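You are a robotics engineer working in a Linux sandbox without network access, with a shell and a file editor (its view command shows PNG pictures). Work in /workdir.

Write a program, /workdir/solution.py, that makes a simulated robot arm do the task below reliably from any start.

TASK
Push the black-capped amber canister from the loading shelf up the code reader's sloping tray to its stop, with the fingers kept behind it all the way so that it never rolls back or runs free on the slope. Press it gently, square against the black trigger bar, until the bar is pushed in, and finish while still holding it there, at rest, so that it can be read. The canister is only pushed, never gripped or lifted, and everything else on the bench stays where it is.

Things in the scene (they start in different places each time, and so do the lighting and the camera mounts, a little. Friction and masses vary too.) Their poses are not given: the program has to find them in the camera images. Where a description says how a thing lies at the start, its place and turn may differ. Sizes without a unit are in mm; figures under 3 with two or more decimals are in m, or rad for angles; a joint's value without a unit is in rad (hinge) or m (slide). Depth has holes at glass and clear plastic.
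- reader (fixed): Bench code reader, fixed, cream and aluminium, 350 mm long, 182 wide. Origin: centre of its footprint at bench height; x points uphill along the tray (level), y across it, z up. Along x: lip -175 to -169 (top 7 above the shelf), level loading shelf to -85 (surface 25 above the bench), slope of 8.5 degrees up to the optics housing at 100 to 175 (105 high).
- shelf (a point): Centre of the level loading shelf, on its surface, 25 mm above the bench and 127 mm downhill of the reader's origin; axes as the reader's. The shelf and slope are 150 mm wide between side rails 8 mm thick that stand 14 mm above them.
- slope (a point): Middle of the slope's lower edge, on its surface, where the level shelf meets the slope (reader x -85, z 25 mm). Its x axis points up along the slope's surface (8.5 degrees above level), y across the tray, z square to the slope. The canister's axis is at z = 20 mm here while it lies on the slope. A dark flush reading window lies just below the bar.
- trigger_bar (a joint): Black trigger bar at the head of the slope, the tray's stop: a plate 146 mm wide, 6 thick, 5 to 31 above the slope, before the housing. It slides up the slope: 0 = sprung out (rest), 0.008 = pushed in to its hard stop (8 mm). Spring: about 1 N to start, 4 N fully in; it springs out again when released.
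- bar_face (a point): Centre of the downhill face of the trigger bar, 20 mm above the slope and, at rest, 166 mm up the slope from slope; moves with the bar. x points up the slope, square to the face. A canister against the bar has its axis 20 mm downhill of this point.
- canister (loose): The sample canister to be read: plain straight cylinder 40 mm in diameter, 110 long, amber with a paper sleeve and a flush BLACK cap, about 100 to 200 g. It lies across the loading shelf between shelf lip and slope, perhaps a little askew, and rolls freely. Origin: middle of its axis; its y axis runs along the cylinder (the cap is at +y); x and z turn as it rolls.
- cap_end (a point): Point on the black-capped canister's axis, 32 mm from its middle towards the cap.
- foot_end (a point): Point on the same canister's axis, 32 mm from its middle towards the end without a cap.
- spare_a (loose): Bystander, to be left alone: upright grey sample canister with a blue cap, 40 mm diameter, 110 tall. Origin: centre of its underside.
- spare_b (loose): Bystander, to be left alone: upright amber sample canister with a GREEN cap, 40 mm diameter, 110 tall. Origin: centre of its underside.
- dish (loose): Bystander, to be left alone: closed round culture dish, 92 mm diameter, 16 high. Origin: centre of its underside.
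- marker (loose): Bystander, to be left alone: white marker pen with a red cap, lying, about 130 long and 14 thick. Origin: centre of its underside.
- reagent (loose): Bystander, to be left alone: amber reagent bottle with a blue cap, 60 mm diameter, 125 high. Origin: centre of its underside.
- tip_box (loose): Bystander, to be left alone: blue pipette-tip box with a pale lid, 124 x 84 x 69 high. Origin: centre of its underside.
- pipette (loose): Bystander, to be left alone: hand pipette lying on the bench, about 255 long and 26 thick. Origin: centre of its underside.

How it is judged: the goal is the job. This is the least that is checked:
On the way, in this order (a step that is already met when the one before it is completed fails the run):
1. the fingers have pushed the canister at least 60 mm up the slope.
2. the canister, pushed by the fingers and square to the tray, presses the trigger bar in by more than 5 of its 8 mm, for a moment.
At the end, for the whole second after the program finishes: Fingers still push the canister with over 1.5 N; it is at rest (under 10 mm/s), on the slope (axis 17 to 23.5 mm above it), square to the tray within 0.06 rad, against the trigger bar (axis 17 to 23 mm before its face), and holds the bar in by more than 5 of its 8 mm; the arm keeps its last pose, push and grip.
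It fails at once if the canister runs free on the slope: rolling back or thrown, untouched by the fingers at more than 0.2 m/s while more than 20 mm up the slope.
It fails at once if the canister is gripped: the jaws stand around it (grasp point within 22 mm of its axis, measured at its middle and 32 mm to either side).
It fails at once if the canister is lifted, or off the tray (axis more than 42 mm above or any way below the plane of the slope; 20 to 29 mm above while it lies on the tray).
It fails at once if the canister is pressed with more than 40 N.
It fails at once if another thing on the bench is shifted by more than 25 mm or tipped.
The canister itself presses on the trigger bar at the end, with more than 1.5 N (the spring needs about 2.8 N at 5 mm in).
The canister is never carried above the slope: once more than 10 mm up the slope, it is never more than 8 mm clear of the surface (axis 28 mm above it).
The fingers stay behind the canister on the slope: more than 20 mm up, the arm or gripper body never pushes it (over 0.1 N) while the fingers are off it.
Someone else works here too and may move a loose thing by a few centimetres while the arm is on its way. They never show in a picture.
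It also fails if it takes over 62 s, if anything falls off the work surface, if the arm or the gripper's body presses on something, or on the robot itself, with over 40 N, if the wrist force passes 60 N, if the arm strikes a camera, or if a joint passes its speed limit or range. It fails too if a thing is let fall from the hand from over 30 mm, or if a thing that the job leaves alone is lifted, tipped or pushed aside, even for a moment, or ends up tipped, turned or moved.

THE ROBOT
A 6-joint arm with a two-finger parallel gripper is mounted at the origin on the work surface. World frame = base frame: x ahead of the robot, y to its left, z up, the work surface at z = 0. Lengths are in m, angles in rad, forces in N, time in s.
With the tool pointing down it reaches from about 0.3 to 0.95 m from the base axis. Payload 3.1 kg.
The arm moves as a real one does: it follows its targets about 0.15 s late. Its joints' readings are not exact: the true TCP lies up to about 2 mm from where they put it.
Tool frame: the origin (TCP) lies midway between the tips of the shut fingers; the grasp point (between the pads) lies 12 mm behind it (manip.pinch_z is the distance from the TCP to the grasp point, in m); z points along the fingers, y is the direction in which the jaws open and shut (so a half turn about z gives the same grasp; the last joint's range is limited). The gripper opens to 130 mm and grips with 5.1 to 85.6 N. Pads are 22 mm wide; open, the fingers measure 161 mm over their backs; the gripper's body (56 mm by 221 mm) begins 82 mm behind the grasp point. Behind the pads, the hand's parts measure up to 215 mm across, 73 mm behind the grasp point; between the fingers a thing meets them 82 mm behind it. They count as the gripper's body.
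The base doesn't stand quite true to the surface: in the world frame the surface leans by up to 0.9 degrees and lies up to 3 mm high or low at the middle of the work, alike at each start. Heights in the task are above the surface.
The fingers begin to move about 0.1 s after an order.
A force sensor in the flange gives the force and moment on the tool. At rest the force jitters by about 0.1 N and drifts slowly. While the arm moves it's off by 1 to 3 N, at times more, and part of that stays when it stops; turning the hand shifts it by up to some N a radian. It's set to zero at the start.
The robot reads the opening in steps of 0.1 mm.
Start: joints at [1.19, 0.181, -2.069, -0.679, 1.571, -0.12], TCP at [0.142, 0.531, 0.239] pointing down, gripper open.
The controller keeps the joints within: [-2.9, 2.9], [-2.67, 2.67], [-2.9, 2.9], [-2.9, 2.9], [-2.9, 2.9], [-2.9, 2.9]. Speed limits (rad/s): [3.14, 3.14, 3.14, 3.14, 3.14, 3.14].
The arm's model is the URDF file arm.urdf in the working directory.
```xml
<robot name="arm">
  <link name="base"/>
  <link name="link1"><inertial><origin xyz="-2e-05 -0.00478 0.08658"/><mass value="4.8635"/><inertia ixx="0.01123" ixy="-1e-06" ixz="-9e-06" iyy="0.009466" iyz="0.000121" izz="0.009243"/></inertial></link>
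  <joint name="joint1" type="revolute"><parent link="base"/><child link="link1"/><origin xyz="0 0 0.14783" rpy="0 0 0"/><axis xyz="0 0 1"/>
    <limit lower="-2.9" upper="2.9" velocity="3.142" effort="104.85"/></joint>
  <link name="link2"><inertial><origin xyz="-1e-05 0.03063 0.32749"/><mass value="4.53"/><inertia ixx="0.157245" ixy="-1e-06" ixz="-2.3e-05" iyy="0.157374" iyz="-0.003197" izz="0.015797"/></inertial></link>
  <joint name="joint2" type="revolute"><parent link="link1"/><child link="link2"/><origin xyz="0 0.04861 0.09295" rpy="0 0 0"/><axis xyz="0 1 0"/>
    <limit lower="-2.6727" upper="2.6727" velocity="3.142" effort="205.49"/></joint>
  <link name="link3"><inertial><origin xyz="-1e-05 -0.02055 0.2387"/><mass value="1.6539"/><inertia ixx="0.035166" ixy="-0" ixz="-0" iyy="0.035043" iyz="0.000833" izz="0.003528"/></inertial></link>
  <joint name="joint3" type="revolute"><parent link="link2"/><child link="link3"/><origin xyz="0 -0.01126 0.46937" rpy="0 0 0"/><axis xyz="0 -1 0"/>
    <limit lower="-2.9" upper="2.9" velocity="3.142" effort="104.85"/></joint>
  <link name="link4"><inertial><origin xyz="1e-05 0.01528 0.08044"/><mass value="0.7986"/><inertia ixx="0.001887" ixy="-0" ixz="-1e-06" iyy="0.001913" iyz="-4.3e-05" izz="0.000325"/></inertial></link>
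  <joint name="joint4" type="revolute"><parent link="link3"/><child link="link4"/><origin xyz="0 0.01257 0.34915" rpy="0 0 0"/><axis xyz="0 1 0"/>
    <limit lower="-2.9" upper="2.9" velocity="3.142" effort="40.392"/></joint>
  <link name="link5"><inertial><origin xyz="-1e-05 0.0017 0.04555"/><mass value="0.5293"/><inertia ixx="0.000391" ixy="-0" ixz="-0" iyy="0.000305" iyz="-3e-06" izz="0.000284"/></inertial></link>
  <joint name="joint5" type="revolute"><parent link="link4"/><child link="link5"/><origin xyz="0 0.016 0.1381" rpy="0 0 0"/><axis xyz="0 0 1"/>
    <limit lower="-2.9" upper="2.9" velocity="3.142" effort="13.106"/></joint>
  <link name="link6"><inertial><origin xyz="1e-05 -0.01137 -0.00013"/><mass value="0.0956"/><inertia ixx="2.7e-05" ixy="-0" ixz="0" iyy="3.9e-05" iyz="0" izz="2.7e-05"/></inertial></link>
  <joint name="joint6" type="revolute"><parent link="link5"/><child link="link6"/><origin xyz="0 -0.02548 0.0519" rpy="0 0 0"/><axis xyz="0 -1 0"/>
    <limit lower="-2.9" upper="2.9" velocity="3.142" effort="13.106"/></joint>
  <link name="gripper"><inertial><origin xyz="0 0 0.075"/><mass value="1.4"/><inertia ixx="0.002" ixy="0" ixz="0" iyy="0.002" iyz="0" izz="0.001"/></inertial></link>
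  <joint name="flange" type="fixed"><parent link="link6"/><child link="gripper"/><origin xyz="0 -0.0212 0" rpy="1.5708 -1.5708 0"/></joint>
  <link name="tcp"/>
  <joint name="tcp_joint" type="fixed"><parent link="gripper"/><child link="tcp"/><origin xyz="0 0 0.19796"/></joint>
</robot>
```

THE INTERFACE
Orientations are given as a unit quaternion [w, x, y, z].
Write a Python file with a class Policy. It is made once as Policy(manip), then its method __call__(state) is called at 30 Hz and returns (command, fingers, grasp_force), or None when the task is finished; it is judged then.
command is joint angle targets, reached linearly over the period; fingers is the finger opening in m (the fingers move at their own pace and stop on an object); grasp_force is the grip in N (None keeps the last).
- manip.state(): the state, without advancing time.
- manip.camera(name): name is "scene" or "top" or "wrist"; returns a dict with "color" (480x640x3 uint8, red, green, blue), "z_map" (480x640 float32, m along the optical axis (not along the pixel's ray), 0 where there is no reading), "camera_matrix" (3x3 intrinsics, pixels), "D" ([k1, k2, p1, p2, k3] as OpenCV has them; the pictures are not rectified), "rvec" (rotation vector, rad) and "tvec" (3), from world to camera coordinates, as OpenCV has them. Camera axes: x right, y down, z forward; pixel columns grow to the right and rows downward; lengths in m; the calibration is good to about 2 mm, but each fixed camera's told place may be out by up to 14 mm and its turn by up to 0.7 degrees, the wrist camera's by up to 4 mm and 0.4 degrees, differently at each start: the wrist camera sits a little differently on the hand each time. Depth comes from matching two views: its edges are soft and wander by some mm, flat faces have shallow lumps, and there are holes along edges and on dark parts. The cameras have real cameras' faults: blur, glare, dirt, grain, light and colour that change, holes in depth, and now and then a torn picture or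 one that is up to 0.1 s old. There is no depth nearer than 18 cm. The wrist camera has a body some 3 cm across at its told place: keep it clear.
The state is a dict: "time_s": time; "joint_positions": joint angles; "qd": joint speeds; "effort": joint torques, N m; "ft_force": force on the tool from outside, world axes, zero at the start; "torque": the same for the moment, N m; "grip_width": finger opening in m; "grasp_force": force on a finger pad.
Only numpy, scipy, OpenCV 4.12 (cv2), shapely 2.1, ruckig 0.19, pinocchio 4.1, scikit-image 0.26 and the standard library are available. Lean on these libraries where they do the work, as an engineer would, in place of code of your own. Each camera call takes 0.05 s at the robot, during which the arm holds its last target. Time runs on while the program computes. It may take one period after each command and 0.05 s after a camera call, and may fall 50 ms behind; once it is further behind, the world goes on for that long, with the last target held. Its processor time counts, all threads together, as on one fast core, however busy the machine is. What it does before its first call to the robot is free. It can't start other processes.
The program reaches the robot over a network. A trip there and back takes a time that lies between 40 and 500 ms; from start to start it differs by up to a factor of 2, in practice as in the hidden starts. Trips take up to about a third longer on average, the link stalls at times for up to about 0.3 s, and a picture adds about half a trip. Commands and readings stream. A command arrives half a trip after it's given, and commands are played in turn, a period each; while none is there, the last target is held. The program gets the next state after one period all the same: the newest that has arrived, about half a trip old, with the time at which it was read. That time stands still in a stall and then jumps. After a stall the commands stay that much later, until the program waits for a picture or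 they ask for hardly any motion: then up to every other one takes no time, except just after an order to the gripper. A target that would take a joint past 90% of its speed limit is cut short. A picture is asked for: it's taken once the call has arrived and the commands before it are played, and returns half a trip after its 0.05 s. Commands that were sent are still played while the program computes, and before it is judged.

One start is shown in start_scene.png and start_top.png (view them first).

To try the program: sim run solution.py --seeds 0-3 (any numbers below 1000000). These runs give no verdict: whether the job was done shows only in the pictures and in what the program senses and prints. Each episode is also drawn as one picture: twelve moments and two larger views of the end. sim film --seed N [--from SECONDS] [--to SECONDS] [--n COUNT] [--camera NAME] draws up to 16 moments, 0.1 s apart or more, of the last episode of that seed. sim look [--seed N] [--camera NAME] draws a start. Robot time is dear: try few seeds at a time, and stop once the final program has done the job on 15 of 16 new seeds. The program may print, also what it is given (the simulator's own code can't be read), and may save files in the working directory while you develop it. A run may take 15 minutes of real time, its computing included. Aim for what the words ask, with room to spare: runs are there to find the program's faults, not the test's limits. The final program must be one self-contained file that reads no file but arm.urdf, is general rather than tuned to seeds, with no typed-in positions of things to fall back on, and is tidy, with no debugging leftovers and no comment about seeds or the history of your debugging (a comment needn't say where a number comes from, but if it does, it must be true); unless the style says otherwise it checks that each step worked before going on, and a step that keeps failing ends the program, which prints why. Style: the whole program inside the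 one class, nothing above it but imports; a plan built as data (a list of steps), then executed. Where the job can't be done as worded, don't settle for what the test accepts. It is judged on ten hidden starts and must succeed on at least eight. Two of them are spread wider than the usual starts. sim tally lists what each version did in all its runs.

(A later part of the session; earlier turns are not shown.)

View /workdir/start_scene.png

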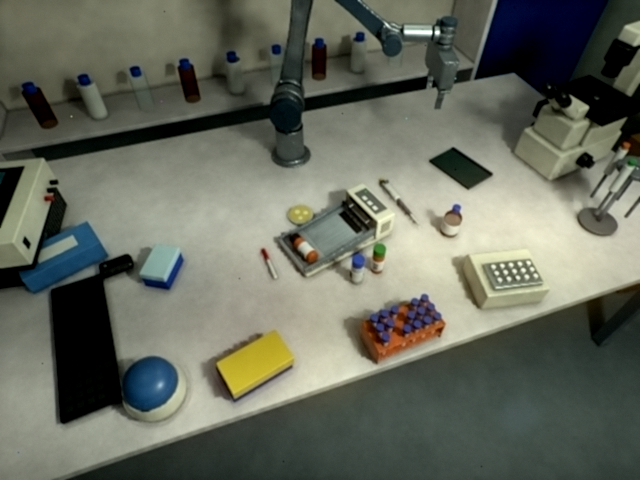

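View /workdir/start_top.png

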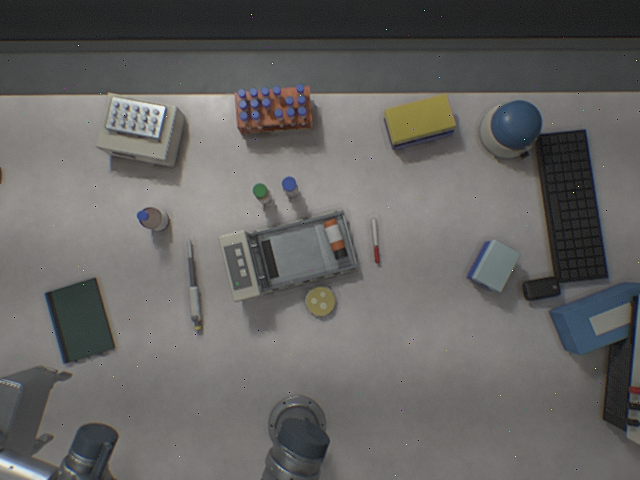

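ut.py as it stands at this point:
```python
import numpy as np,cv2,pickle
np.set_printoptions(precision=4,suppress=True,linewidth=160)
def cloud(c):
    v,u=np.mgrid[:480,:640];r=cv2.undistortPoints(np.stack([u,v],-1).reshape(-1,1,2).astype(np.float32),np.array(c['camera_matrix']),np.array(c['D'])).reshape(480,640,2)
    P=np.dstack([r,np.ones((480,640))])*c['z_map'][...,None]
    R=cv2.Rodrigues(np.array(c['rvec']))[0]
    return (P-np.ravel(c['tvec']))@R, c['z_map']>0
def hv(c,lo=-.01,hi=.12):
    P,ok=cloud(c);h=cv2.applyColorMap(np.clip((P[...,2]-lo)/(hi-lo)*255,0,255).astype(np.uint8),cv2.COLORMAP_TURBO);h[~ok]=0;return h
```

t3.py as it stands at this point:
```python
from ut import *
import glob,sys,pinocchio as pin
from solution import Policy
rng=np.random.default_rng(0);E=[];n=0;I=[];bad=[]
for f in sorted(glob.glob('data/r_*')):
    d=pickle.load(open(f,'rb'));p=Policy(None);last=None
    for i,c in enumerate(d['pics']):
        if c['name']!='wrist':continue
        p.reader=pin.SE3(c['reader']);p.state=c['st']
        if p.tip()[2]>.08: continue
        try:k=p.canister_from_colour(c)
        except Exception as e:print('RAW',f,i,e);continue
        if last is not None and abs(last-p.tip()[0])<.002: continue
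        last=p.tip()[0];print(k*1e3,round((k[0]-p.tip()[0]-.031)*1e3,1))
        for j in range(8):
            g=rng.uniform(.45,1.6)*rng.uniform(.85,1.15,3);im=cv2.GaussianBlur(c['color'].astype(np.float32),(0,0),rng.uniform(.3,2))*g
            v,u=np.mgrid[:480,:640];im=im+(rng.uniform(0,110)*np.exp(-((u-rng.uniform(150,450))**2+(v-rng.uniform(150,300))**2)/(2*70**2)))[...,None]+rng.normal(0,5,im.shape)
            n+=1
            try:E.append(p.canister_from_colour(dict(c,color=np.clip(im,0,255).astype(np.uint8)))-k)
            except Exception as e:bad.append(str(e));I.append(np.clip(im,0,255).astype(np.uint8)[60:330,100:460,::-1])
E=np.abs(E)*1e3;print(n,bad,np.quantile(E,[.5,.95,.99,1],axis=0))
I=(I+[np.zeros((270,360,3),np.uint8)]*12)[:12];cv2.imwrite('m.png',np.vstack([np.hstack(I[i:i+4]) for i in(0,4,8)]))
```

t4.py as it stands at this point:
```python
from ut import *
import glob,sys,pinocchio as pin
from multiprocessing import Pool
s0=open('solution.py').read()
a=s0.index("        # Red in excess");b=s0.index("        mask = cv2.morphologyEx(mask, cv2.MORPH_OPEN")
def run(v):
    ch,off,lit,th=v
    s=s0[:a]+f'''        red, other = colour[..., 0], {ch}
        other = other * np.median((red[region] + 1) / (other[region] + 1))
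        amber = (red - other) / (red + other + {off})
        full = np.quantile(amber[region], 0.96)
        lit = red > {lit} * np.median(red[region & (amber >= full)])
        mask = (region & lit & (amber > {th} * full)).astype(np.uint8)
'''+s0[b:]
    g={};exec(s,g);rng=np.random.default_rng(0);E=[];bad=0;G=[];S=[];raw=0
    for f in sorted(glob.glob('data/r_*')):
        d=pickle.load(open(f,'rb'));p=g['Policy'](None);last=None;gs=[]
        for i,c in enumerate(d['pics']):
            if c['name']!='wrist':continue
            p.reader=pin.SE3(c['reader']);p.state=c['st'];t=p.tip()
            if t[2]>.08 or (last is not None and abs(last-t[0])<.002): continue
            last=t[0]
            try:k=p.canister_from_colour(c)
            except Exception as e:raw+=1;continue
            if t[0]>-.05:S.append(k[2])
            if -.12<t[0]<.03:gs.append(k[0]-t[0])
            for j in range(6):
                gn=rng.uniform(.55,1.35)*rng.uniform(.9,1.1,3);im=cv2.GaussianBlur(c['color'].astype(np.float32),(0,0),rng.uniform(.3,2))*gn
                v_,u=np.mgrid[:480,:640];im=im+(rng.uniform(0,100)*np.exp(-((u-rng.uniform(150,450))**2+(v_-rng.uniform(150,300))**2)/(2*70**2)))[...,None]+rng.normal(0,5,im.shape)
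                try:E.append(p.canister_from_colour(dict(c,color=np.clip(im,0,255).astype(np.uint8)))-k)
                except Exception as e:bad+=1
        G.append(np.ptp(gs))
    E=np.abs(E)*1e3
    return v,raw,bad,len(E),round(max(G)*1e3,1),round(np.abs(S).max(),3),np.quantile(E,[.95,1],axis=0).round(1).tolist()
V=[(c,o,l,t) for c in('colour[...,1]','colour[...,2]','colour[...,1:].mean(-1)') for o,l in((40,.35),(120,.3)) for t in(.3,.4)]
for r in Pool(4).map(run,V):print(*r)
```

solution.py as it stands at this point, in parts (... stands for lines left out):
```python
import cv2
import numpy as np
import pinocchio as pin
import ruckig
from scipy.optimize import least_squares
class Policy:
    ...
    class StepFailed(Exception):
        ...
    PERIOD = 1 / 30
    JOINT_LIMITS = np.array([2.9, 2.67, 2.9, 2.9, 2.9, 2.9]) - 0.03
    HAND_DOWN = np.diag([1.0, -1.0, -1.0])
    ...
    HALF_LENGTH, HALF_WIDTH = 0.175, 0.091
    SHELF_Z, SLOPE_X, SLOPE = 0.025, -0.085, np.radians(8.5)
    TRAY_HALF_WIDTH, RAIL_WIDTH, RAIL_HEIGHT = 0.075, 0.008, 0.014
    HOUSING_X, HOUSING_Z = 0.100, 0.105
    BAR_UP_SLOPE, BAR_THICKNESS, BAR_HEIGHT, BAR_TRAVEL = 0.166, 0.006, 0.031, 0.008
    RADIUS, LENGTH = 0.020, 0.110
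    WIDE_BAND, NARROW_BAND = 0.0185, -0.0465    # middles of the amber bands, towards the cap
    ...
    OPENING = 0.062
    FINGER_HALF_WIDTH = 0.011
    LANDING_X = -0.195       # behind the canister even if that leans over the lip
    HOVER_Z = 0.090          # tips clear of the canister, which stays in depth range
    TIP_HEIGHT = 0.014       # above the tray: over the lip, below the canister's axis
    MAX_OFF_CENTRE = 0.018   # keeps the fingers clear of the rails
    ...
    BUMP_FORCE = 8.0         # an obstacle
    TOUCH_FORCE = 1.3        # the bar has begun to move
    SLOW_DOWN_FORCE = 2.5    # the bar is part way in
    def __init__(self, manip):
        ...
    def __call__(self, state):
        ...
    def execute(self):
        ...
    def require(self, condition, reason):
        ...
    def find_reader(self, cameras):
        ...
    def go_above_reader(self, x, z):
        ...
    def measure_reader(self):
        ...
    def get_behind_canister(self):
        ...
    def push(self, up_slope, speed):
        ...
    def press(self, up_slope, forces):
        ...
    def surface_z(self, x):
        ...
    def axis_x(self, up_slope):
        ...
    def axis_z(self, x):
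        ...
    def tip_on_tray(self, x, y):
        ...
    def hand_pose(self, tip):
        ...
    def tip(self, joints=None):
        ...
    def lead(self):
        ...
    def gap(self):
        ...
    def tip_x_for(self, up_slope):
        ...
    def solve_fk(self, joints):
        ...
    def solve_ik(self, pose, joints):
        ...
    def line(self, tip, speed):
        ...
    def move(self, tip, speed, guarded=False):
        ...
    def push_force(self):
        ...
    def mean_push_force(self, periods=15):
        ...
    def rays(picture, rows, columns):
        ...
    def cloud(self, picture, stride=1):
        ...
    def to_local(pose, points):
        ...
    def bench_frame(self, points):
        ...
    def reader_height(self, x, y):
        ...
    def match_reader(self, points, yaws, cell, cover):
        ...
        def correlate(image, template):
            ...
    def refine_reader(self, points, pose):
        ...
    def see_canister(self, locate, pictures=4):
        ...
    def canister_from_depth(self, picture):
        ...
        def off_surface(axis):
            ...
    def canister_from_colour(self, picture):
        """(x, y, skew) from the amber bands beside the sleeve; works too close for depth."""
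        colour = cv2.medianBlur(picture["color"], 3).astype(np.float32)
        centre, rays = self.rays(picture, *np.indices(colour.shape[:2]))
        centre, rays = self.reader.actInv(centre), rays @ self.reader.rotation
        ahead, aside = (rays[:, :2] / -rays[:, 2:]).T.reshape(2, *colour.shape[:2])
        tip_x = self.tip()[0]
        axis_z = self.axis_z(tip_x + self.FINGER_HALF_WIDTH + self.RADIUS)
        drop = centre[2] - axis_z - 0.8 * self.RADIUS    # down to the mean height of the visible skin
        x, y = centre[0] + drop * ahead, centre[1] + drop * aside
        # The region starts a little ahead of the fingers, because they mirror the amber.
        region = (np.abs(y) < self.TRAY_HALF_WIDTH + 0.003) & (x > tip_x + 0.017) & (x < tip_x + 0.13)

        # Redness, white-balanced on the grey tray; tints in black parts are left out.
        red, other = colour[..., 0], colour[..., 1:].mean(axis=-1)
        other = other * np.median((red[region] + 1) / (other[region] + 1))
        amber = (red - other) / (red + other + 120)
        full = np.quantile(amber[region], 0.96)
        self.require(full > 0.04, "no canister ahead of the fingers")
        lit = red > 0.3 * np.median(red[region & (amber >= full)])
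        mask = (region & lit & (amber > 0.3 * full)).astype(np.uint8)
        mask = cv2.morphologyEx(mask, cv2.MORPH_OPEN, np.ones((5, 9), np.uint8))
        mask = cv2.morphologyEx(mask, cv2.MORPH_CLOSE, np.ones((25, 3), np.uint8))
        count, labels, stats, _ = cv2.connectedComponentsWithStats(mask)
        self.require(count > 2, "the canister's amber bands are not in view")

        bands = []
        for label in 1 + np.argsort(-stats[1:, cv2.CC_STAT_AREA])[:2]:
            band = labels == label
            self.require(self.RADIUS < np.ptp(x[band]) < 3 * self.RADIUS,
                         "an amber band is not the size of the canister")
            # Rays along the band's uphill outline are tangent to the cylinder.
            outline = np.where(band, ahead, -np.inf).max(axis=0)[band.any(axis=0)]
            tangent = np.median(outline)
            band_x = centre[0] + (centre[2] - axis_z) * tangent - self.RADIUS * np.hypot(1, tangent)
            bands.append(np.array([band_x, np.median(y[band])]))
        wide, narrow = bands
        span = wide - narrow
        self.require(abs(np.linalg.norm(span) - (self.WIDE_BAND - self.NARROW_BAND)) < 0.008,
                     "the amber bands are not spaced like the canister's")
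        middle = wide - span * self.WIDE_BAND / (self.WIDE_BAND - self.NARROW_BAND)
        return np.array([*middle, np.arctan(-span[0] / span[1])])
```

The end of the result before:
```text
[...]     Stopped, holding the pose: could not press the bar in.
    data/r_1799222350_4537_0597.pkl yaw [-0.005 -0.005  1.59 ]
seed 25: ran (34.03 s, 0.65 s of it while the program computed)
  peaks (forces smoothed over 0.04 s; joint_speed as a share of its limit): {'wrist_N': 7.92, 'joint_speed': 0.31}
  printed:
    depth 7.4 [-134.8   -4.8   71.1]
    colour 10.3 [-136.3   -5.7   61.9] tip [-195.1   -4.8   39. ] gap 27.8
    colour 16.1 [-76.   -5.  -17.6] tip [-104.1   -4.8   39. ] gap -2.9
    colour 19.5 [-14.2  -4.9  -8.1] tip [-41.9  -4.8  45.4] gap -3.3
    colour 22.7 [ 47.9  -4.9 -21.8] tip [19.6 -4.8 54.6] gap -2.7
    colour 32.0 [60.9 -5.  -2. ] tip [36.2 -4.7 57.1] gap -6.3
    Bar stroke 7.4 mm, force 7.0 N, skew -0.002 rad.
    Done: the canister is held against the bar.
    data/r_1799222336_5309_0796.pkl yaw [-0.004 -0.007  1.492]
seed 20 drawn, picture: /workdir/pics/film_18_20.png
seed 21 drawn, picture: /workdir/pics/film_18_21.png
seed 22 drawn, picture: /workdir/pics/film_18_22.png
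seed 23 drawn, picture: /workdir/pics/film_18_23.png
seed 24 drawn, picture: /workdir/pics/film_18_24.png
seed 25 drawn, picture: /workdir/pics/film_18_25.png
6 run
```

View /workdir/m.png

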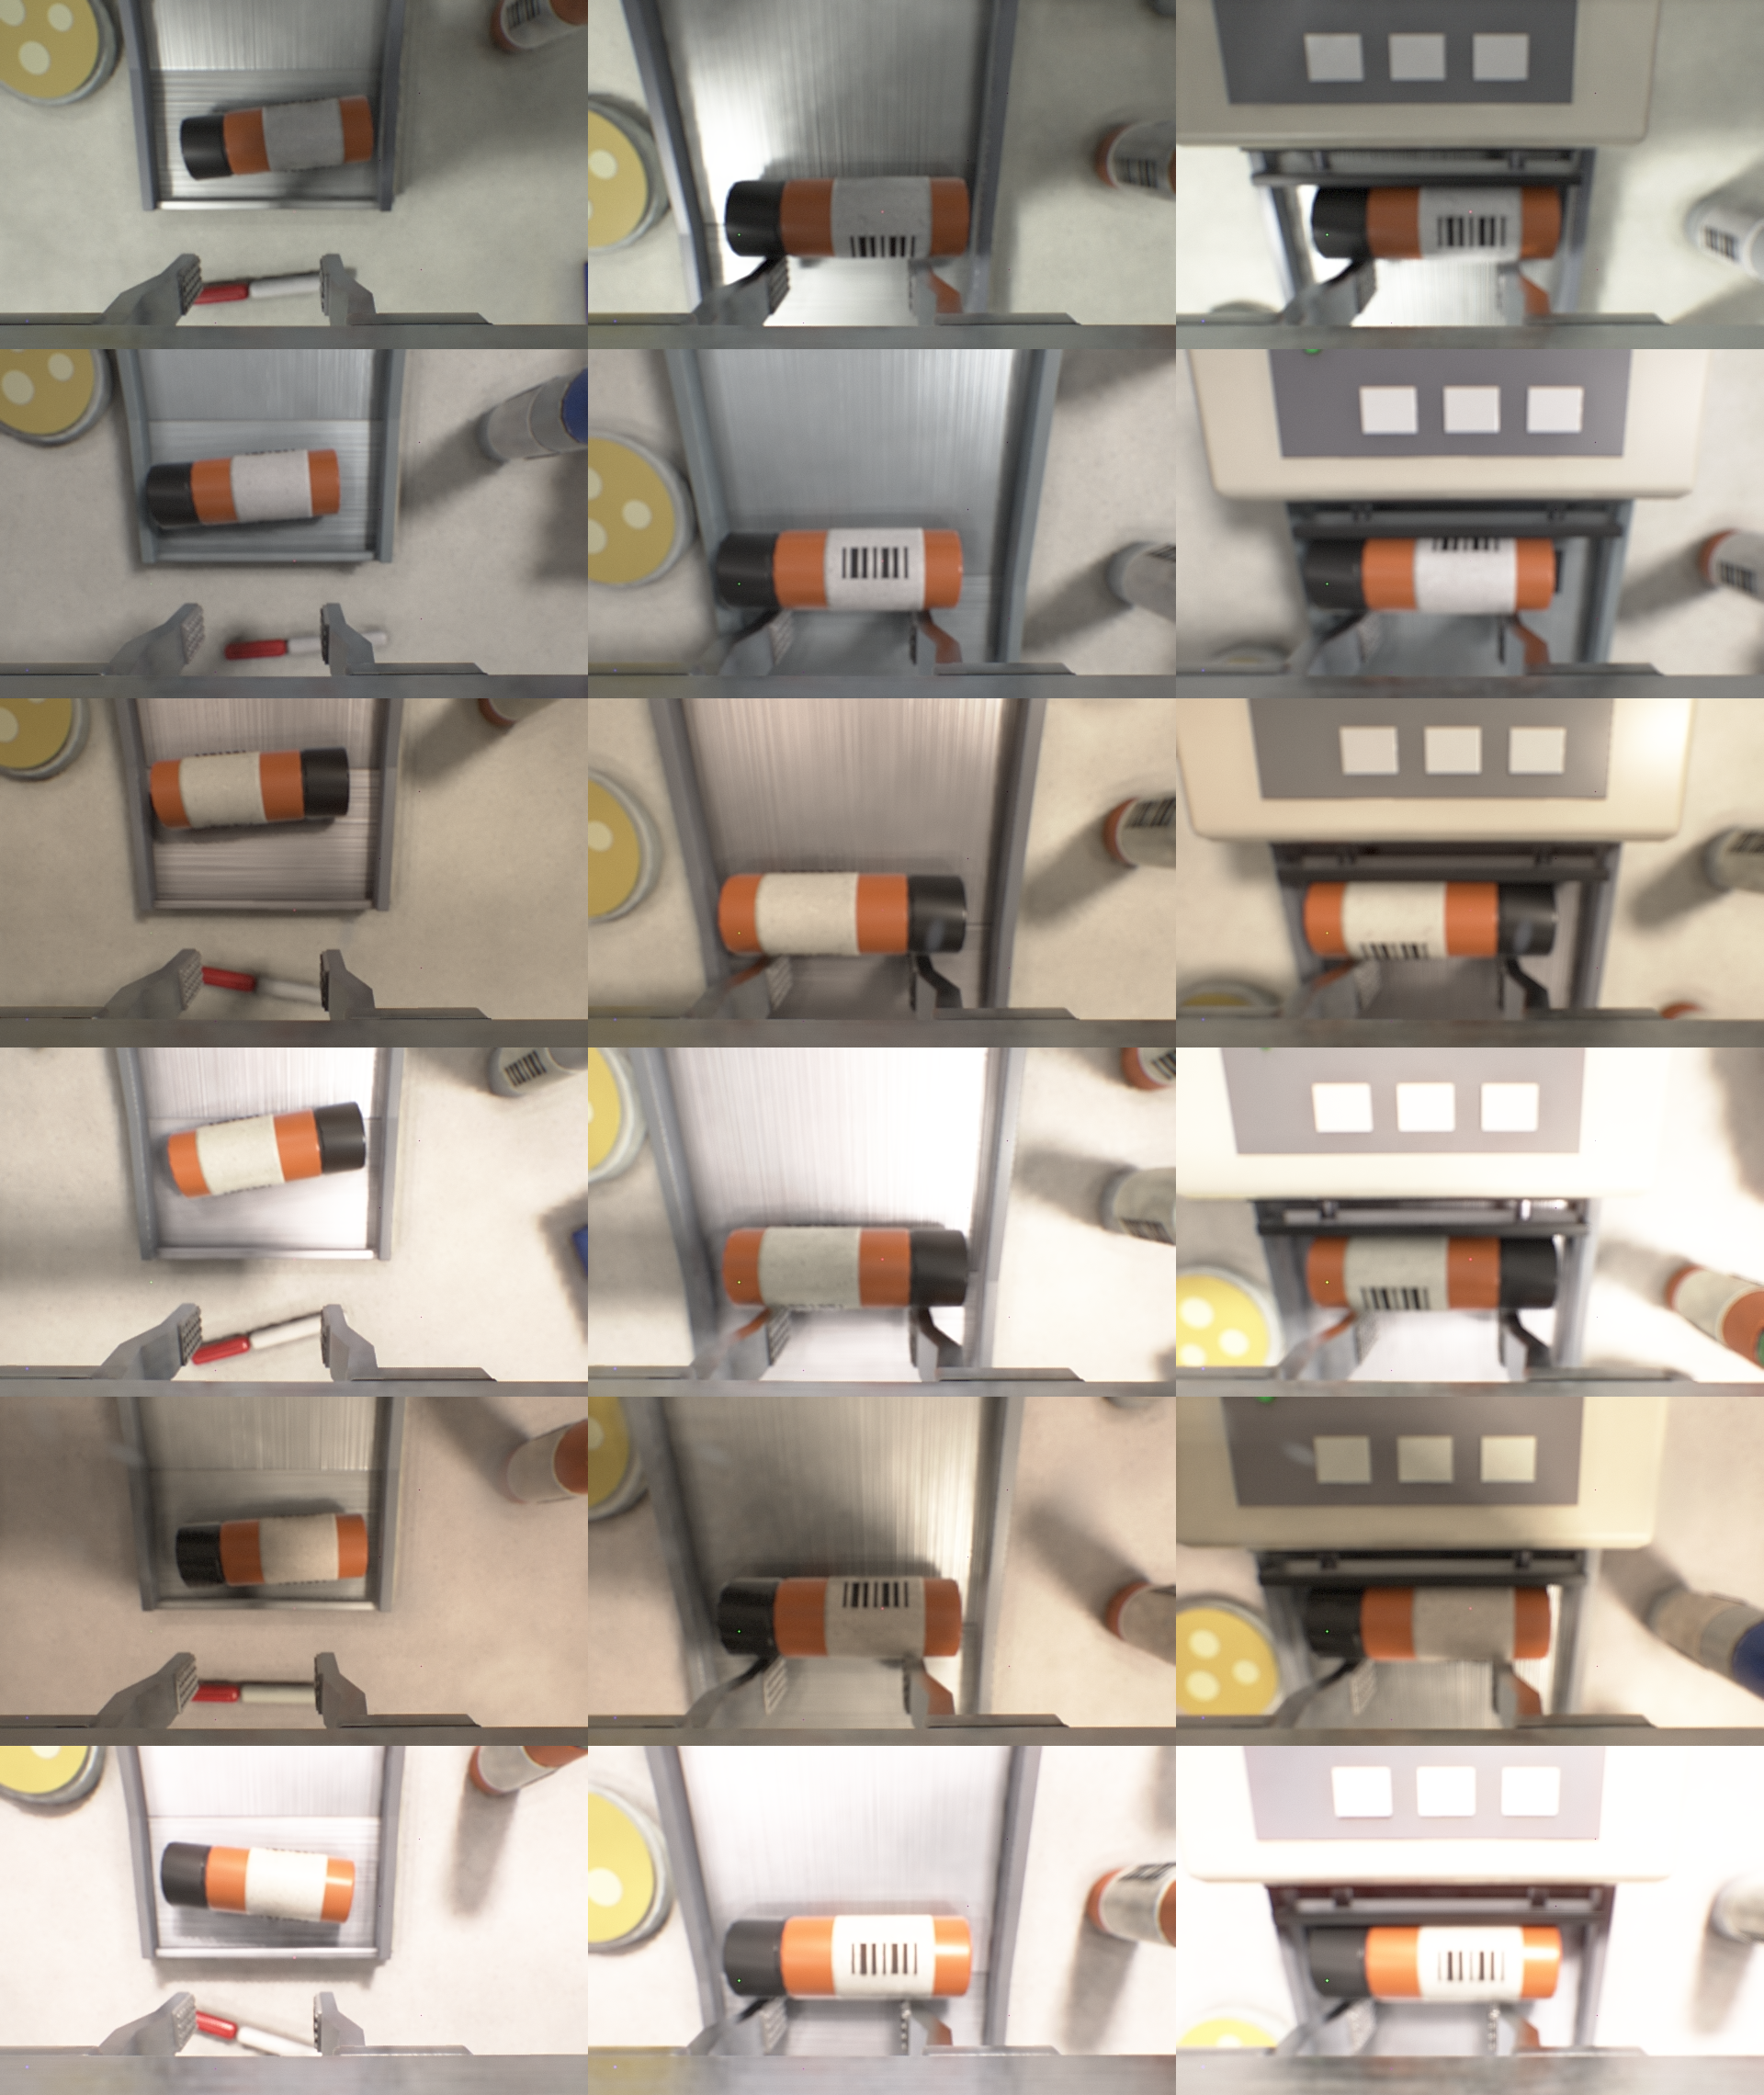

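```bash
cd /workdir; python - <<'E'
s=open('solution.py').read()
def between(a,b,new):
    global s
    i=s.index(a);j=s.index(b,i);s=s[:i]+new+s[j:]
between("        # The region starts","        # Redness",'''        # The tray up to the bar's stop, leaving out the fingers, which mirror the amber.
        end_x = min(tip_x + 0.13, self.axis_x(self.BAR_UP_SLOPE + self.BAR_TRAVEL))
        region = (np.abs(y) < self.TRAY_HALF_WIDTH + 0.003) & (x > tip_x + 0.017) & (x < end_x)

''')
between('''        self.require(count > 2''',"        span = wide",'''
        blobs = (labels == label for label in 1 + np.argsort(-stats[1:, cv2.CC_STAT_AREA])[:6])
        bands = [blob for blob in blobs
                 if self.RADIUS < np.ptp(x[blob]) < 3 * self.RADIUS and 0.008 < np.ptp(y[blob]) < 0.04]
        self.require(len(bands) >= 2, "the canister's amber bands are not in view")

        def axis_point(band):
            """Rays along a band's uphill outline are tangent to the cylinder."""
            tangent = np.median(np.where(band, ahead, -np.inf).max(axis=0)[band.any(axis=0)])
            band_x = centre[0] + (centre[2] - axis_z) * tangent - self.RADIUS * np.hypot(1, tangent)
            return np.array([band_x, np.median(y[band])])

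        wide, narrow = map(axis_point, bands[:2])
''')
s=s.replace("count, labels, stats, _ =","_, labels, stats, _ =")
open('solution.py','w').write(s)
s=open('t3.py').read().replace("rng.uniform(.45,1.6)*rng.uniform(.85,1.15,3)","rng.uniform(.55,1.35)*rng.uniform(.9,1.1,3)").replace("range(8)","range(4)").replace("print(k*1e3,round((k[0]-p.tip()[0]-.031)*1e3,1))","p.tip()[0]>.03 and print(k*1e3)")
open('t3.py','w').write(s)
E
python t3.py; python - <<'E'
import glob,pickle,numpy as np
for f in sorted(glob.glob('data/r_*')):
    L=pickle.load(open(f,'rb'))['log'];m=(L[:,6]<.08)&(L[:,4]<.01);F=L[m,7:10]-L[m,7:10][:10].mean(0)
    F=np.array([np.convolve(a,np.ones(5)/5,'valid') for a in F.T]).T
    print(f,np.abs(F).max(0).round(1),'min z',L[m,6].min().round(4))
E
cat solution.py
```

```text
[61.3252 -2.7046  4.0583]
[60.6037 -1.5808  4.0559]
[ 60.4463 -12.7302  -1.4913]
[ 60.7037   4.3623 -22.4012]
[61.0901  0.6341 -2.4783]
[ 61.7196 -10.3101  -1.5413]
[61.3069 10.9989 -1.8809]
[61.8245  5.4949  3.2694]
[61.4417 -4.6724 -2.8732]
[60.4492 -4.9431 -2.6614]
RAW data/r_1799222350_4537_0597.pkl 7 the canister's amber bands are not in view
[61.7494 -1.0138  4.2052]
256 ["the canister's amber bands are not in view", "the canister's amber bands are not in view", "the canister's amber bands are not in view", "the canister's amber bands are not in view", "the canister's amber bands are not in view", "the canister's amber bands are not in view", "the canister's amber bands are not in view", "the canister's amber bands are not in view", "the canister's amber bands are not in view"] [[ 0.148   0.0436  6.1334]
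 [ 0.9178  0.252  27.4717]
 [ 1.8781 14.8909 56.4079]
 [ 3.3735 28.2688 97.1015]]
data/r_1799221908_5856_0123.pkl [2.  0.7 0.8] min z 0.0369
data/r_1799221910_6200_0057.pkl [2.2 0.5 1.4] min z 0.0369
data/r_1799221978_5831_0276.pkl [2.2 0.9 0.7] min z 0.0368
data/r_1799221978_5856_0123.pkl [2.4 0.6 0.8] min z 0.0369
data/r_1799222108_5831_0475.pkl [1.8 0.7 0.7] min z 0.0378
data/r_1799222111_4802_0252.pkl [2.  0.5 1.2] min z 0.0383
data/r_1799222112_5055_0964.pkl [1.8 0.9 0.9] min z 0.0385
data/r_1799222113_5057_0402.pkl [1.5 0.6 0.7] min z 0.0382
data/r_1799222305_5345_0693.pkl [1.5 0.5 0.7] min z 0.0376
data/r_1799222305_5897_0863.pkl [1.5 0.6 0.6] min z 0.0377
data/r_1799222306_5346_1161.pkl [2.  0.7 0.9] min z 0.0389
data/r_1799222308_6118_0736.pkl [2.1 0.6 1.3] min z 0.0379
data/r_1799222336_5309_0796.pkl [1.9 0.6 0.6] min z 0.0377
data/r_1799222350_4537_0597.pkl [1.6 0.5 0.7] min z 0.038
import cv2
import numpy as np
import pinocchio as pin
import ruckig
from scipy.optimize import least_squares


class Policy:
    """Pushes the canister up the reader's tray and holds it against the trigger bar.

    The hand points down with its fingers spread across the tray, so that their two
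    edges push the canister square. Places are in the reader's frame (x uphill, y
    across, z up from the bench), in m, unless a name says otherwise.
    """

    class StepFailed(Exception):
        """A step's check did not pass; the message says why."""

    PERIOD = 1 / 30
    JOINT_LIMITS = np.array([2.9, 2.67, 2.9, 2.9, 2.9, 2.9]) - 0.03
    HAND_DOWN = np.diag([1.0, -1.0, -1.0])

    # Reader and canister.
    HALF_LENGTH, HALF_WIDTH = 0.175, 0.091
    SHELF_Z, SLOPE_X, SLOPE = 0.025, -0.085, np.radians(8.5)
    TRAY_HALF_WIDTH, RAIL_WIDTH, RAIL_HEIGHT = 0.075, 0.008, 0.014
    HOUSING_X, HOUSING_Z = 0.100, 0.105
    BAR_UP_SLOPE, BAR_THICKNESS, BAR_HEIGHT, BAR_TRAVEL = 0.166, 0.006, 0.031, 0.008
    RADIUS, LENGTH = 0.020, 0.110
    WIDE_BAND, NARROW_BAND = 0.0185, -0.0465    # middles of the amber bands, towards the cap

    # Hand.
    OPENING = 0.062
    FINGER_HALF_WIDTH = 0.011
    LANDING_X = -0.195       # behind the canister even if that leans over the lip
    HOVER_Z = 0.090          # tips clear of the canister, which stays in depth range
    TIP_HEIGHT = 0.014       # above the tray: over the lip, below the canister's axis
    MAX_OFF_CENTRE = 0.018   # keeps the fingers clear of the rails

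    # Changes of force, N.
    BUMP_FORCE = 8.0         # an obstacle
    TOUCH_FORCE = 1.3        # the bar has begun to move
    SLOW_DOWN_FORCE = 2.5    # the bar is part way in

    def __init__(self, manip):
        self.manip = manip
        self.model = pin.buildModelFromUrdf("arm.urdf")
        self.data = self.model.createData()
        self.tcp_frame = self.model.getFrameId("tcp")
        self.state = None
        self.target = None       # joint targets last sent
        self.reader = None       # reader's pose in the world
        self.canister = None     # (x, y, skew) of the canister's middle
        self.leads = []          # canister x minus TCP x, as seen after each push
        self.plan = [
            # name, action, arguments, tries
            ("find the reader", self.find_reader, {"cameras": ("top", "scene")}, 3),
            ("go above the reader", self.go_above_reader, {"x": -0.035, "z": 0.27}, 2),
            ("measure the reader", self.measure_reader, {}, 4),
            ("put the fingers behind the canister", self.get_behind_canister, {}, 3),
            ("push onto the slope", self.push, {"up_slope": 0.015, "speed": 0.020}, 2),
            ("push to mid slope", self.push, {"up_slope": 0.075, "speed": 0.030}, 2),
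            ("push up to the bar", self.push, {"up_slope": 0.137, "speed": 0.030}, 2),
            ("press the bar in", self.press, {"up_slope": 0.137, "forces": (6.0, 9.0)}, 2),
        ]
        self.runner = self.execute()

    def __call__(self, state):
        self.state = state
        if self.target is None:
            self.target = np.array(state["joint_positions"], float)
        try:
            next(self.runner)
        except StopIteration:
            return None
        return self.target, self.OPENING, None

    def execute(self):
        """Runs the plan. Actions are generators that yield once per control period."""
        for name, action, arguments, tries in self.plan:
            for attempt in range(1, tries + 1):
                try:
                    yield from action(**arguments)
                    break
                except self.StepFailed as reason:
                    print(f"{name}: try {attempt} of {tries} failed: {reason}")
            else:
                print(f"Stopped, holding the pose: could not {name}.")
                return
        print("Done: the canister is held against the bar.")

    def require(self, condition, reason):
        if not condition:
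            raise self.StepFailed(reason)

    # ------------------------------------------------------------------ steps

    def find_reader(self, cameras):
        """Rough pose of the reader, from the first of the fixed cameras that shows it."""
        for camera in cameras:
            yield
            try:
                points = self.cloud(self.manip.camera(camera))
                reach = np.hypot(points[:, 0], points[:, 1])
                points = points[(reach > 0.15) & (reach < 1.05) & (points[:, 0] > 0)]
                self.reader = self.match_reader(points, np.radians(np.arange(0, 360, 4)), cell=0.006, cover=0.85)
                return
            except self.StepFailed as reason:
                print(f"{camera} camera: {reason}")
        raise self.StepFailed("no camera shows the reader")

    def go_above_reader(self, x, z):
        yield from self.move([x, 0, z], speed=0.35)

    def measure_reader(self):
        """Exact pose of the reader, from two wrist pictures that have to agree."""
        rough = self.reader
        yaw = np.arctan2(rough.rotation[1, 0], rough.rotation[0, 0])
        poses = []
        for _ in range(2):
            yield
            points = self.cloud(self.manip.camera("wrist"), stride=2)
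            points = points[np.linalg.norm(points - rough.translation, axis=1) < 0.3]
            pose = self.match_reader(points, yaw + np.radians(np.arange(-8, 9, 2)), cell=0.004, cover=0.6)
            poses.append(self.refine_reader(points, pose))
        change = pin.log6(poses[0].actInv(poses[1]))
        self.require(np.linalg.norm(change.linear) < 0.002 and np.linalg.norm(change.angular) < 0.012,
                     "two pictures of the reader disagree")
        self.reader = pin.SE3.Interpolate(poses[0], poses[1], 0.5)

    def get_behind_canister(self):
        """Looks at the shelf and lowers the fingers behind it, centred on the canister."""
        y = 0.0 if self.canister is None else self.tip(self.target)[1]
        yield from self.move([self.LANDING_X, y, self.HOVER_Z], speed=0.15)
        yield from self.see_canister(self.canister_from_depth)
        seen_y = self.canister[1]
        y = np.clip(seen_y, -self.MAX_OFF_CENTRE, self.MAX_OFF_CENTRE)
        yield from self.move(self.tip_on_tray(self.LANDING_X, y), speed=0.03, guarded=True)
        yield from self.see_canister(self.canister_from_colour)
        self.require(self.gap() > -0.006, "the fingers are not behind the canister")
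        self.require(abs(self.canister[1] - seen_y) < 0.006, "the canister has moved aside")

    def push(self, up_slope, speed):
        """Pushes until the canister's axis is `up_slope` up the slope, and checks that it is."""
        y = self.tip(self.target)[1]    # steering sideways would only drag the canister along
        yield from self.move(self.tip_on_tray(self.tip_x_for(up_slope), y), speed, guarded=True)
        yield from self.see_canister(self.canister_from_colour)
        self.require(abs(self.gap()) < 0.012, "the canister is not at the fingers")
        self.leads.append(self.canister[0] - self.tip()[0])

    def press(self, up_slope, forces):
        """From `up_slope`, creeps on until the bar is at its hard stop, with the least of `forces`."""
        x, y = self.tip_x_for(up_slope), self.tip(self.target)[1]
        yield from self.move(self.tip_on_tray(x, y), speed=0.01)
        stop_x = self.tip_x_for(self.BAR_UP_SLOPE + self.BAR_TRAVEL - self.RADIUS)
        rest_force = yield from self.mean_push_force()
        readings, touch_x = [rest_force] * 5, x
        for wanted in forces:
            force = 0.0
            while force < wanted:
                self.require(x < stop_x + 0.010, "the bar's stop was not felt")
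                x += (0.003 if force < self.SLOW_DOWN_FORCE else 0.0012) * self.PERIOD
                self.target = self.solve_ik(self.hand_pose(self.tip_on_tray(x, y)), self.target)
                yield
                readings.append(self.push_force())
                force = np.mean(readings[-5:]) - rest_force
                if force < self.TOUCH_FORCE:
                    touch_x = self.tip()[0]
            yield from self.see_canister(self.canister_from_colour)
            force = (yield from self.mean_push_force()) - rest_force
            stroke, short = self.tip()[0] - touch_x, stop_x - self.tip()[0]
            if stroke > 0.75 * self.BAR_TRAVEL and short < 0.004:
                break
        else:
            raise self.StepFailed(f"the push stalled {1000 * short:.1f} mm before the bar's stop, "
                                  f"after a stroke of {1000 * stroke:.1f} mm")
        self.require(force > 0.7 * wanted, "the force on the bar did not last")
        self.require(abs(self.gap()) < 0.012, "the canister is not at the fingers")
        self.require(abs(self.canister[2]) < 0.05, "the canister is not square to the tray")
        print(f"Bar stroke {1000 * stroke:.1f} mm, force {force:.1f} N, skew {self.canister[2]:.3f} rad.")

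    # --------------------------------------------------------------- geometry

    def surface_z(self, x):
        return self.SHELF_Z + np.maximum(x - self.SLOPE_X, 0) * np.tan(self.SLOPE)

    def axis_x(self, up_slope):
        """x of the canister's axis when it lies `up_slope` up the slope."""
        return self.SLOPE_X + up_slope * np.cos(self.SLOPE) - self.RADIUS * np.sin(self.SLOPE)

    def axis_z(self, x):
        """Height of the canister's axis when it lies at `x`."""
        return self.surface_z(x + self.RADIUS * np.tan(self.SLOPE / 2)) + self.RADIUS

    def tip_on_tray(self, x, y):
        return np.array([x, y, self.surface_z(x) + self.TIP_HEIGHT])

    def hand_pose(self, tip):
        return self.reader * pin.SE3(self.HAND_DOWN, np.array(tip, float))

    def tip(self, joints=None):
        """Place of the TCP, by default as measured."""
        joints = self.state["joint_positions"] if joints is None else joints
        return self.reader.actInv(self.solve_fk(joints).translation)

    def lead(self):
        """How far ahead of the TCP the camera sees a canister that lies against the fingers."""
        return np.median(self.leads) if self.leads else self.RADIUS + self.FINGER_HALF_WIDTH

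    def gap(self):
        """Distance from the fingers' front edges to the back of the canister."""
        return self.canister[0] - self.tip()[0] - self.lead()

    def tip_x_for(self, up_slope):
        """x of the TCP that holds the canister `up_slope` up the slope."""
        return self.axis_x(up_slope) - self.lead()

    # ----------------------------------------------------------------- motion

    def solve_fk(self, joints):
        pin.framesForwardKinematics(self.model, self.data, np.asarray(joints, float))
        return self.data.oMf[self.tcp_frame].copy()

    def solve_ik(self, pose, joints):
        for _ in range(20):
            error = pin.log6(self.solve_fk(joints).actInv(pose)).vector
            if np.abs(error).max() < 1e-6:
                self.require(np.all(np.abs(joints) < self.JOINT_LIMITS), "a joint would leave its range")
                return joints
            jacobian = pin.computeFrameJacobian(self.model, self.data, joints, self.tcp_frame)
            joints = joints + np.linalg.lstsq(jacobian, error, rcond=1e-4)[0]
        raise self.StepFailed("the pose is out of reach")

    def line(self, tip, speed):
        """Joint targets, one per period, along a straight line from the last target."""
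        start, goal = self.solve_fk(self.target), self.hand_pose(tip)
        shift = goal.translation - start.translation
        turn = pin.log3(start.rotation.T @ goal.rotation)
        length = max(np.linalg.norm(shift), 0.4 * np.linalg.norm(turn), 1e-4)
        limits, profile = ruckig.InputParameter(1), ruckig.Trajectory(1)
        limits.current_position, limits.target_position = [0.0], [length]
        limits.max_velocity, limits.max_acceleration, limits.max_jerk = [speed], [2.5 * speed], [12 * speed]
        ruckig.Ruckig(1).calculate(limits, profile)
        path = [self.target]
        for time in np.arange(0, profile.duration, self.PERIOD) + self.PERIOD:
            share = profile.at_time(min(time, profile.duration))[0][0] / length
            pose = pin.SE3(start.rotation @ pin.exp3(share * turn), start.translation + share * shift)
            path.append(self.solve_ik(pose, path[-1]))
        return path[1:]

    def move(self, tip, speed, guarded=False):
        """Moves the TCP to `tip` and waits for it. A guarded move yields to an obstacle."""
        rest_force = np.array(self.state["ft_force"])
        path = self.line(tip, speed)
        for period in range(len(path) + round(3 / self.PERIOD)):
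            self.target = path[min(period, len(path) - 1)]
            yield
            joints = np.array(self.state["joint_positions"])
            if guarded and np.linalg.norm(self.state["ft_force"] - rest_force) > self.BUMP_FORCE:
                yield from self.move(self.tip(), speed=0.1)
                raise self.StepFailed("the hand met an obstacle")
            if (period >= len(path) and np.linalg.norm(self.tip(joints) - tip) < 0.003
                    and np.abs(self.state["qd"]).max() < 0.01):
                return
        raise self.StepFailed("the arm did not reach its target")

    def push_force(self):
        """Part of the force on the tool that resists pushing uphill."""
        return -np.dot(self.state["ft_force"], self.reader.rotation[:, 0])

    def mean_push_force(self, periods=15):
        readings = []
        for _ in range(periods):
            yield
            readings.append(self.push_force())
        return np.mean(readings)

    # ------------------------------------------------------------- perception

    @staticmethod
    def rays(picture, rows, columns):
        """Camera centre and world rays (of unit depth) through the given pixels."""
        pixels = np.stack([columns, rows], -1).astype(np.float32).reshape(-1, 1, 2)
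        flat = cv2.undistortPoints(pixels, np.array(picture["camera_matrix"]), np.array(picture["D"]))
        rotation = cv2.Rodrigues(np.array(picture["rvec"], float))[0]
        return -np.ravel(picture["tvec"]) @ rotation, np.c_[flat[:, 0], np.ones(len(flat))] @ rotation

    def cloud(self, picture, stride=1):
        """World points of a depth picture that are low enough to be things on the bench."""
        depth = picture["z_map"][::stride, ::stride]
        rows, columns = np.nonzero(depth > 0)
        self.require(len(rows) > 0.05 * depth.size, "the picture has no depth")
        centre, rays = self.rays(picture, rows * stride, columns * stride)
        points = centre + rays * depth[rows, columns, None]
        return points[(points[:, 2] > -0.05) & (points[:, 2] < 0.16)]

    @staticmethod
    def to_local(pose, points):
        return (points - pose.translation) @ pose.rotation

    def bench_frame(self, points):
        """The world frame, tilted and lifted onto the bench's surface."""
        self.require(len(points) > 2000, "too little of the bench is in view")
        sample = points[::len(points) // 2000]
        design = np.c_[sample[:, :2], np.ones(len(sample))]
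        plane = np.array([0, 0, np.quantile(sample[:, 2], 0.25)])
        for tolerance in (0.015, 0.010, 0.006, 0.004, 0.004):
            near = np.abs(sample[:, 2] - design @ plane) < tolerance
            plane = np.linalg.lstsq(design[near], sample[near, 2], rcond=None)[0]
        self.require(np.hypot(*plane[:2]) < 0.05, "no level bench in the picture")
        return pin.SE3(pin.exp3(np.array([plane[1], -plane[0], 0])), np.array([0, 0, plane[2]]))

    def reader_height(self, x, y):
        tray = self.surface_z(x) + self.RAIL_HEIGHT * (np.abs(y) > self.TRAY_HALF_WIDTH)
        tray = tray * (np.abs(y) < self.TRAY_HALF_WIDTH + self.RAIL_WIDTH)
        housing = self.HOUSING_Z * (np.abs(y) < self.HALF_WIDTH)
        return np.where(x > self.HOUSING_X, housing, tray) * (np.abs(x) < self.HALF_LENGTH)

    def match_reader(self, points, yaws, cell, cover):
        """Pose at which the reader's height profile best matches the points' height map."""
        bench = self.bench_frame(points)
        points = self.to_local(bench, points)
        half = round(0.23 / cell)
        corner = points[:, :2].min(0) - half * cell / 2
        index = np.round((points[:, :2] - corner) / cell).astype(int)
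        total, hits = np.zeros((2, *(index.max(0) + half + 1)))
        np.add.at(total, tuple(index.T), np.clip(points[:, 2], 0, 0.12))
        np.add.at(hits, tuple(index.T), 1)
        self.require(min(hits.shape) > 2 * half, "too little of the bench is in view")
        seen = (hits > 0).astype(np.float32)
        heights = (total / np.maximum(hits, 1)).astype(np.float32)

        def correlate(image, template):
            return cv2.matchTemplate(image, template.astype(np.float32), cv2.TM_CCORR)

        u, v = np.mgrid[-half:half + 1, -half:half + 1] * cell
        matches = []
        for yaw in yaws:
            x, y = u * np.cos(yaw) + v * np.sin(yaw), v * np.cos(yaw) - u * np.sin(yaw)
            window = (np.abs(x) < self.HALF_LENGTH + 0.02) & (np.abs(y) < self.HALF_WIDTH + 0.02)
            profile = self.reader_height(x, y)
            count = correlate(seen, window)
            squares = (correlate(heights ** 2, window) - 2 * correlate(heights, profile)
                       + correlate(seen, profile ** 2))
            cost = np.where(count > cover * window.sum(), squares / np.maximum(count, 1), np.inf)
            best = np.unravel_index(np.argmin(cost), cost.shape)
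            matches.append((cost[best], yaw, *(corner + (np.array(best) + half) * cell)))
        cost, yaw, x, y = min(matches)
        self.require(cost < 0.022 ** 2, "nothing in the picture has the reader's shape")
        return bench * pin.SE3(pin.rpy.rpyToMatrix(0, 0, yaw), np.array([x, y, 0]))

    def refine_reader(self, points, pose):
        """Corrects a pose: y and yaw by the rails' tops, x by bar and housing, z by the slope."""
        bar_x = (self.SLOPE_X + (self.BAR_UP_SLOPE + self.BAR_THICKNESS / 2) * np.cos(self.SLOPE)
                 - self.BAR_HEIGHT * np.sin(self.SLOPE))
        rail_y = self.TRAY_HALF_WIDTH + self.RAIL_WIDTH / 2
        for window in (0.016, 0.010, 0.007, 0.007):
            x, y, z = self.to_local(pose, points).T
            above = z - self.surface_z(x)
            middle = np.abs(y) < 0.055
            slope = middle & (x > -0.05) & (x < 0.05)
            bar = middle & (np.abs(x - bar_x) < window) & (np.abs(above - self.BAR_HEIGHT) < 0.005)
            face = middle & (np.abs(x - self.HOUSING_X) < window) & (z > 0.070) & (z < 0.095)
            rail = ((np.abs(np.abs(y) - rail_y) < window) & (x > -0.16) & (x < 0.06)
                    & (np.abs(above - self.RAIL_HEIGHT) < 0.004))
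            rails = [rail & (y > 0), rail & (y < 0)]
            self.require(slope.sum() > 200 and (bar | face).sum() > 15 and min(map(np.sum, rails)) > 40,
                         "the slope, its head or a rail is not in view")
            yaw, across = np.mean([np.polyfit(x[side], y[side], 1) for side in rails], axis=0)
            along = np.median(np.r_[x[bar] - bar_x, x[face] - self.HOUSING_X])
            up = np.median(above[slope]) + along * np.tan(self.SLOPE)
            pose = pose * pin.SE3(pin.rpy.rpyToMatrix(0, 0, yaw), np.array([along, across, up]))
        return pose

    def see_canister(self, locate, pictures=4):
        """Updates the canister's place from the first wrist picture in which `locate` finds it."""
        for pictures_left in reversed(range(pictures)):
            picture = self.manip.camera("wrist")
            self.state = self.manip.state()
            try:
                self.canister = locate(picture)
                return
            except self.StepFailed:
                if not pictures_left:
                    raise
            yield

    def canister_from_depth(self, picture):
        """(x, y, skew) of the cylinder that stands out from the shelf."""
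        points = self.to_local(self.reader, self.cloud(picture, stride=2))
        above = points[:, 2] - self.surface_z(points[:, 0])
        points = points[(np.abs(points[:, 1]) < self.TRAY_HALF_WIDTH + 0.003) & (points[:, 0] > -0.185)
                        & (points[:, 0] < -0.03) & (above > 1.4 * self.RADIUS) & (above < 2.3 * self.RADIUS)]
        self.require(len(points) > 300, "no canister on the shelf")

        def off_surface(axis):
            x, z, lean = axis
            ahead = (points[:, 0] - x + lean * points[:, 1]) / np.hypot(1, lean)
            return np.hypot(ahead, points[:, 2] - z) - self.RADIUS

        guess = [np.median(points[:, 0]), self.SHELF_Z + self.RADIUS, 0]
        fit = least_squares(off_surface, guess, loss="soft_l1", f_scale=0.001)
        x, z, lean = fit.x
        fits = np.abs(fit.fun) < 0.003
        self.require(fits.mean() > 0.7 and abs(z - self.axis_z(x)) < 0.004,
                     "the thing on the shelf is not a lying canister")
        ends = np.quantile(points[fits, 1], [0.01, 0.99])
        self.require(abs(np.ptp(ends) - self.LENGTH) < 0.015, "the canister is not wholly in view")
        return np.array([x - lean * ends.mean(), ends.mean(), np.arctan(lean)])

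    def canister_from_colour(self, picture):
        """(x, y, skew) from the amber bands beside the sleeve; works too close for depth."""
        colour = cv2.medianBlur(picture["color"], 3).astype(np.float32)
        centre, rays = self.rays(picture, *np.indices(colour.shape[:2]))
        centre, rays = self.reader.actInv(centre), rays @ self.reader.rotation
        ahead, aside = (rays[:, :2] / -rays[:, 2:]).T.reshape(2, *colour.shape[:2])
        tip_x = self.tip()[0]
        axis_z = self.axis_z(tip_x + self.FINGER_HALF_WIDTH + self.RADIUS)
        drop = centre[2] - axis_z - 0.8 * self.RADIUS    # down to the mean height of the visible skin
        x, y = centre[0] + drop * ahead, centre[1] + drop * aside
        # The tray up to the bar's stop, leaving out the fingers, which mirror the amber.
        end_x = min(tip_x + 0.13, self.axis_x(self.BAR_UP_SLOPE + self.BAR_TRAVEL))
        region = (np.abs(y) < self.TRAY_HALF_WIDTH + 0.003) & (x > tip_x + 0.017) & (x < end_x)

        # Redness, white-balanced on the grey tray; tints in black parts are left out.
        red, other = colour[..., 0], colour[..., 1:].mean(axis=-1)
        other = other * np.median((red[region] + 1) / (other[region] + 1))
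        amber = (red - other) / (red + other + 120)
        full = np.quantile(amber[region], 0.96)
        self.require(full > 0.04, "no canister ahead of the fingers")
        lit = red > 0.3 * np.median(red[region & (amber >= full)])
        mask = (region & lit & (amber > 0.3 * full)).astype(np.uint8)
        mask = cv2.morphologyEx(mask, cv2.MORPH_OPEN, np.ones((5, 9), np.uint8))
        mask = cv2.morphologyEx(mask, cv2.MORPH_CLOSE, np.ones((25, 3), np.uint8))
        _, labels, stats, _ = cv2.connectedComponentsWithStats(mask)

        blobs = (labels == label for label in 1 + np.argsort(-stats[1:, cv2.CC_STAT_AREA])[:6])
        bands = [blob for blob in blobs
                 if self.RADIUS < np.ptp(x[blob]) < 3 * self.RADIUS and 0.008 < np.ptp(y[blob]) < 0.04]
        self.require(len(bands) >= 2, "the canister's amber bands are not in view")

        def axis_point(band):
            """Rays along a band's uphill outline are tangent to the cylinder."""
            tangent = np.median(np.where(band, ahead, -np.inf).max(axis=0)[band.any(axis=0)])
            band_x = centre[0] + (centre[2] - axis_z) * tangent - self.RADIUS * np.hypot(1, tangent)
            return np.array([band_x, np.median(y[band])])

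        wide, narrow = map(axis_point, bands[:2])
        span = wide - narrow
        self.require(abs(np.linalg.norm(span) - (self.WIDE_BAND - self.NARROW_BAND)) < 0.008,
                     "the amber bands are not spaced like the canister's")
        middle = wide - span * self.WIDE_BAND / (self.WIDE_BAND - self.NARROW_BAND)
        return np.array([*middle, np.arctan(-span[0] / span[1])])
```

```bash
cd /workdir; cat > t5.py <<'E'
from ut import *
import glob,pinocchio as pin
OUT=[]
s=open('solution.py').read().replace("        _, labels, stats","        OUT.append(np.hstack([picture['color'][:330,100:480,::-1],cv2.cvtColor(np.clip(amber/full*200,0,255).astype(np.uint8),8)[:330,100:480],cv2.cvtColor((mask*200+region*55).astype(np.uint8),8)[:330,100:480]]))\n        _, labels, stats")
exec(s)
d=pickle.load(open(glob.glob('data/r_*4537_0597*')[0],'rb'));p=Policy(None)
for c in d['pics'][7:10]:
    p.reader=pin.SE3(c['reader']);p.state=c['st']
    try:print(p.canister_from_colour(c))
    except Exception as e:print(e)
cv2.imwrite('m.png',np.vstack(OUT))
E
python t5.py
```

View /workdir/m.png

```text
the canister's amber bands are not in view
[ 0.0489 -0.0007  0.0262]
[ 0.0617 -0.001   0.0042]
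```

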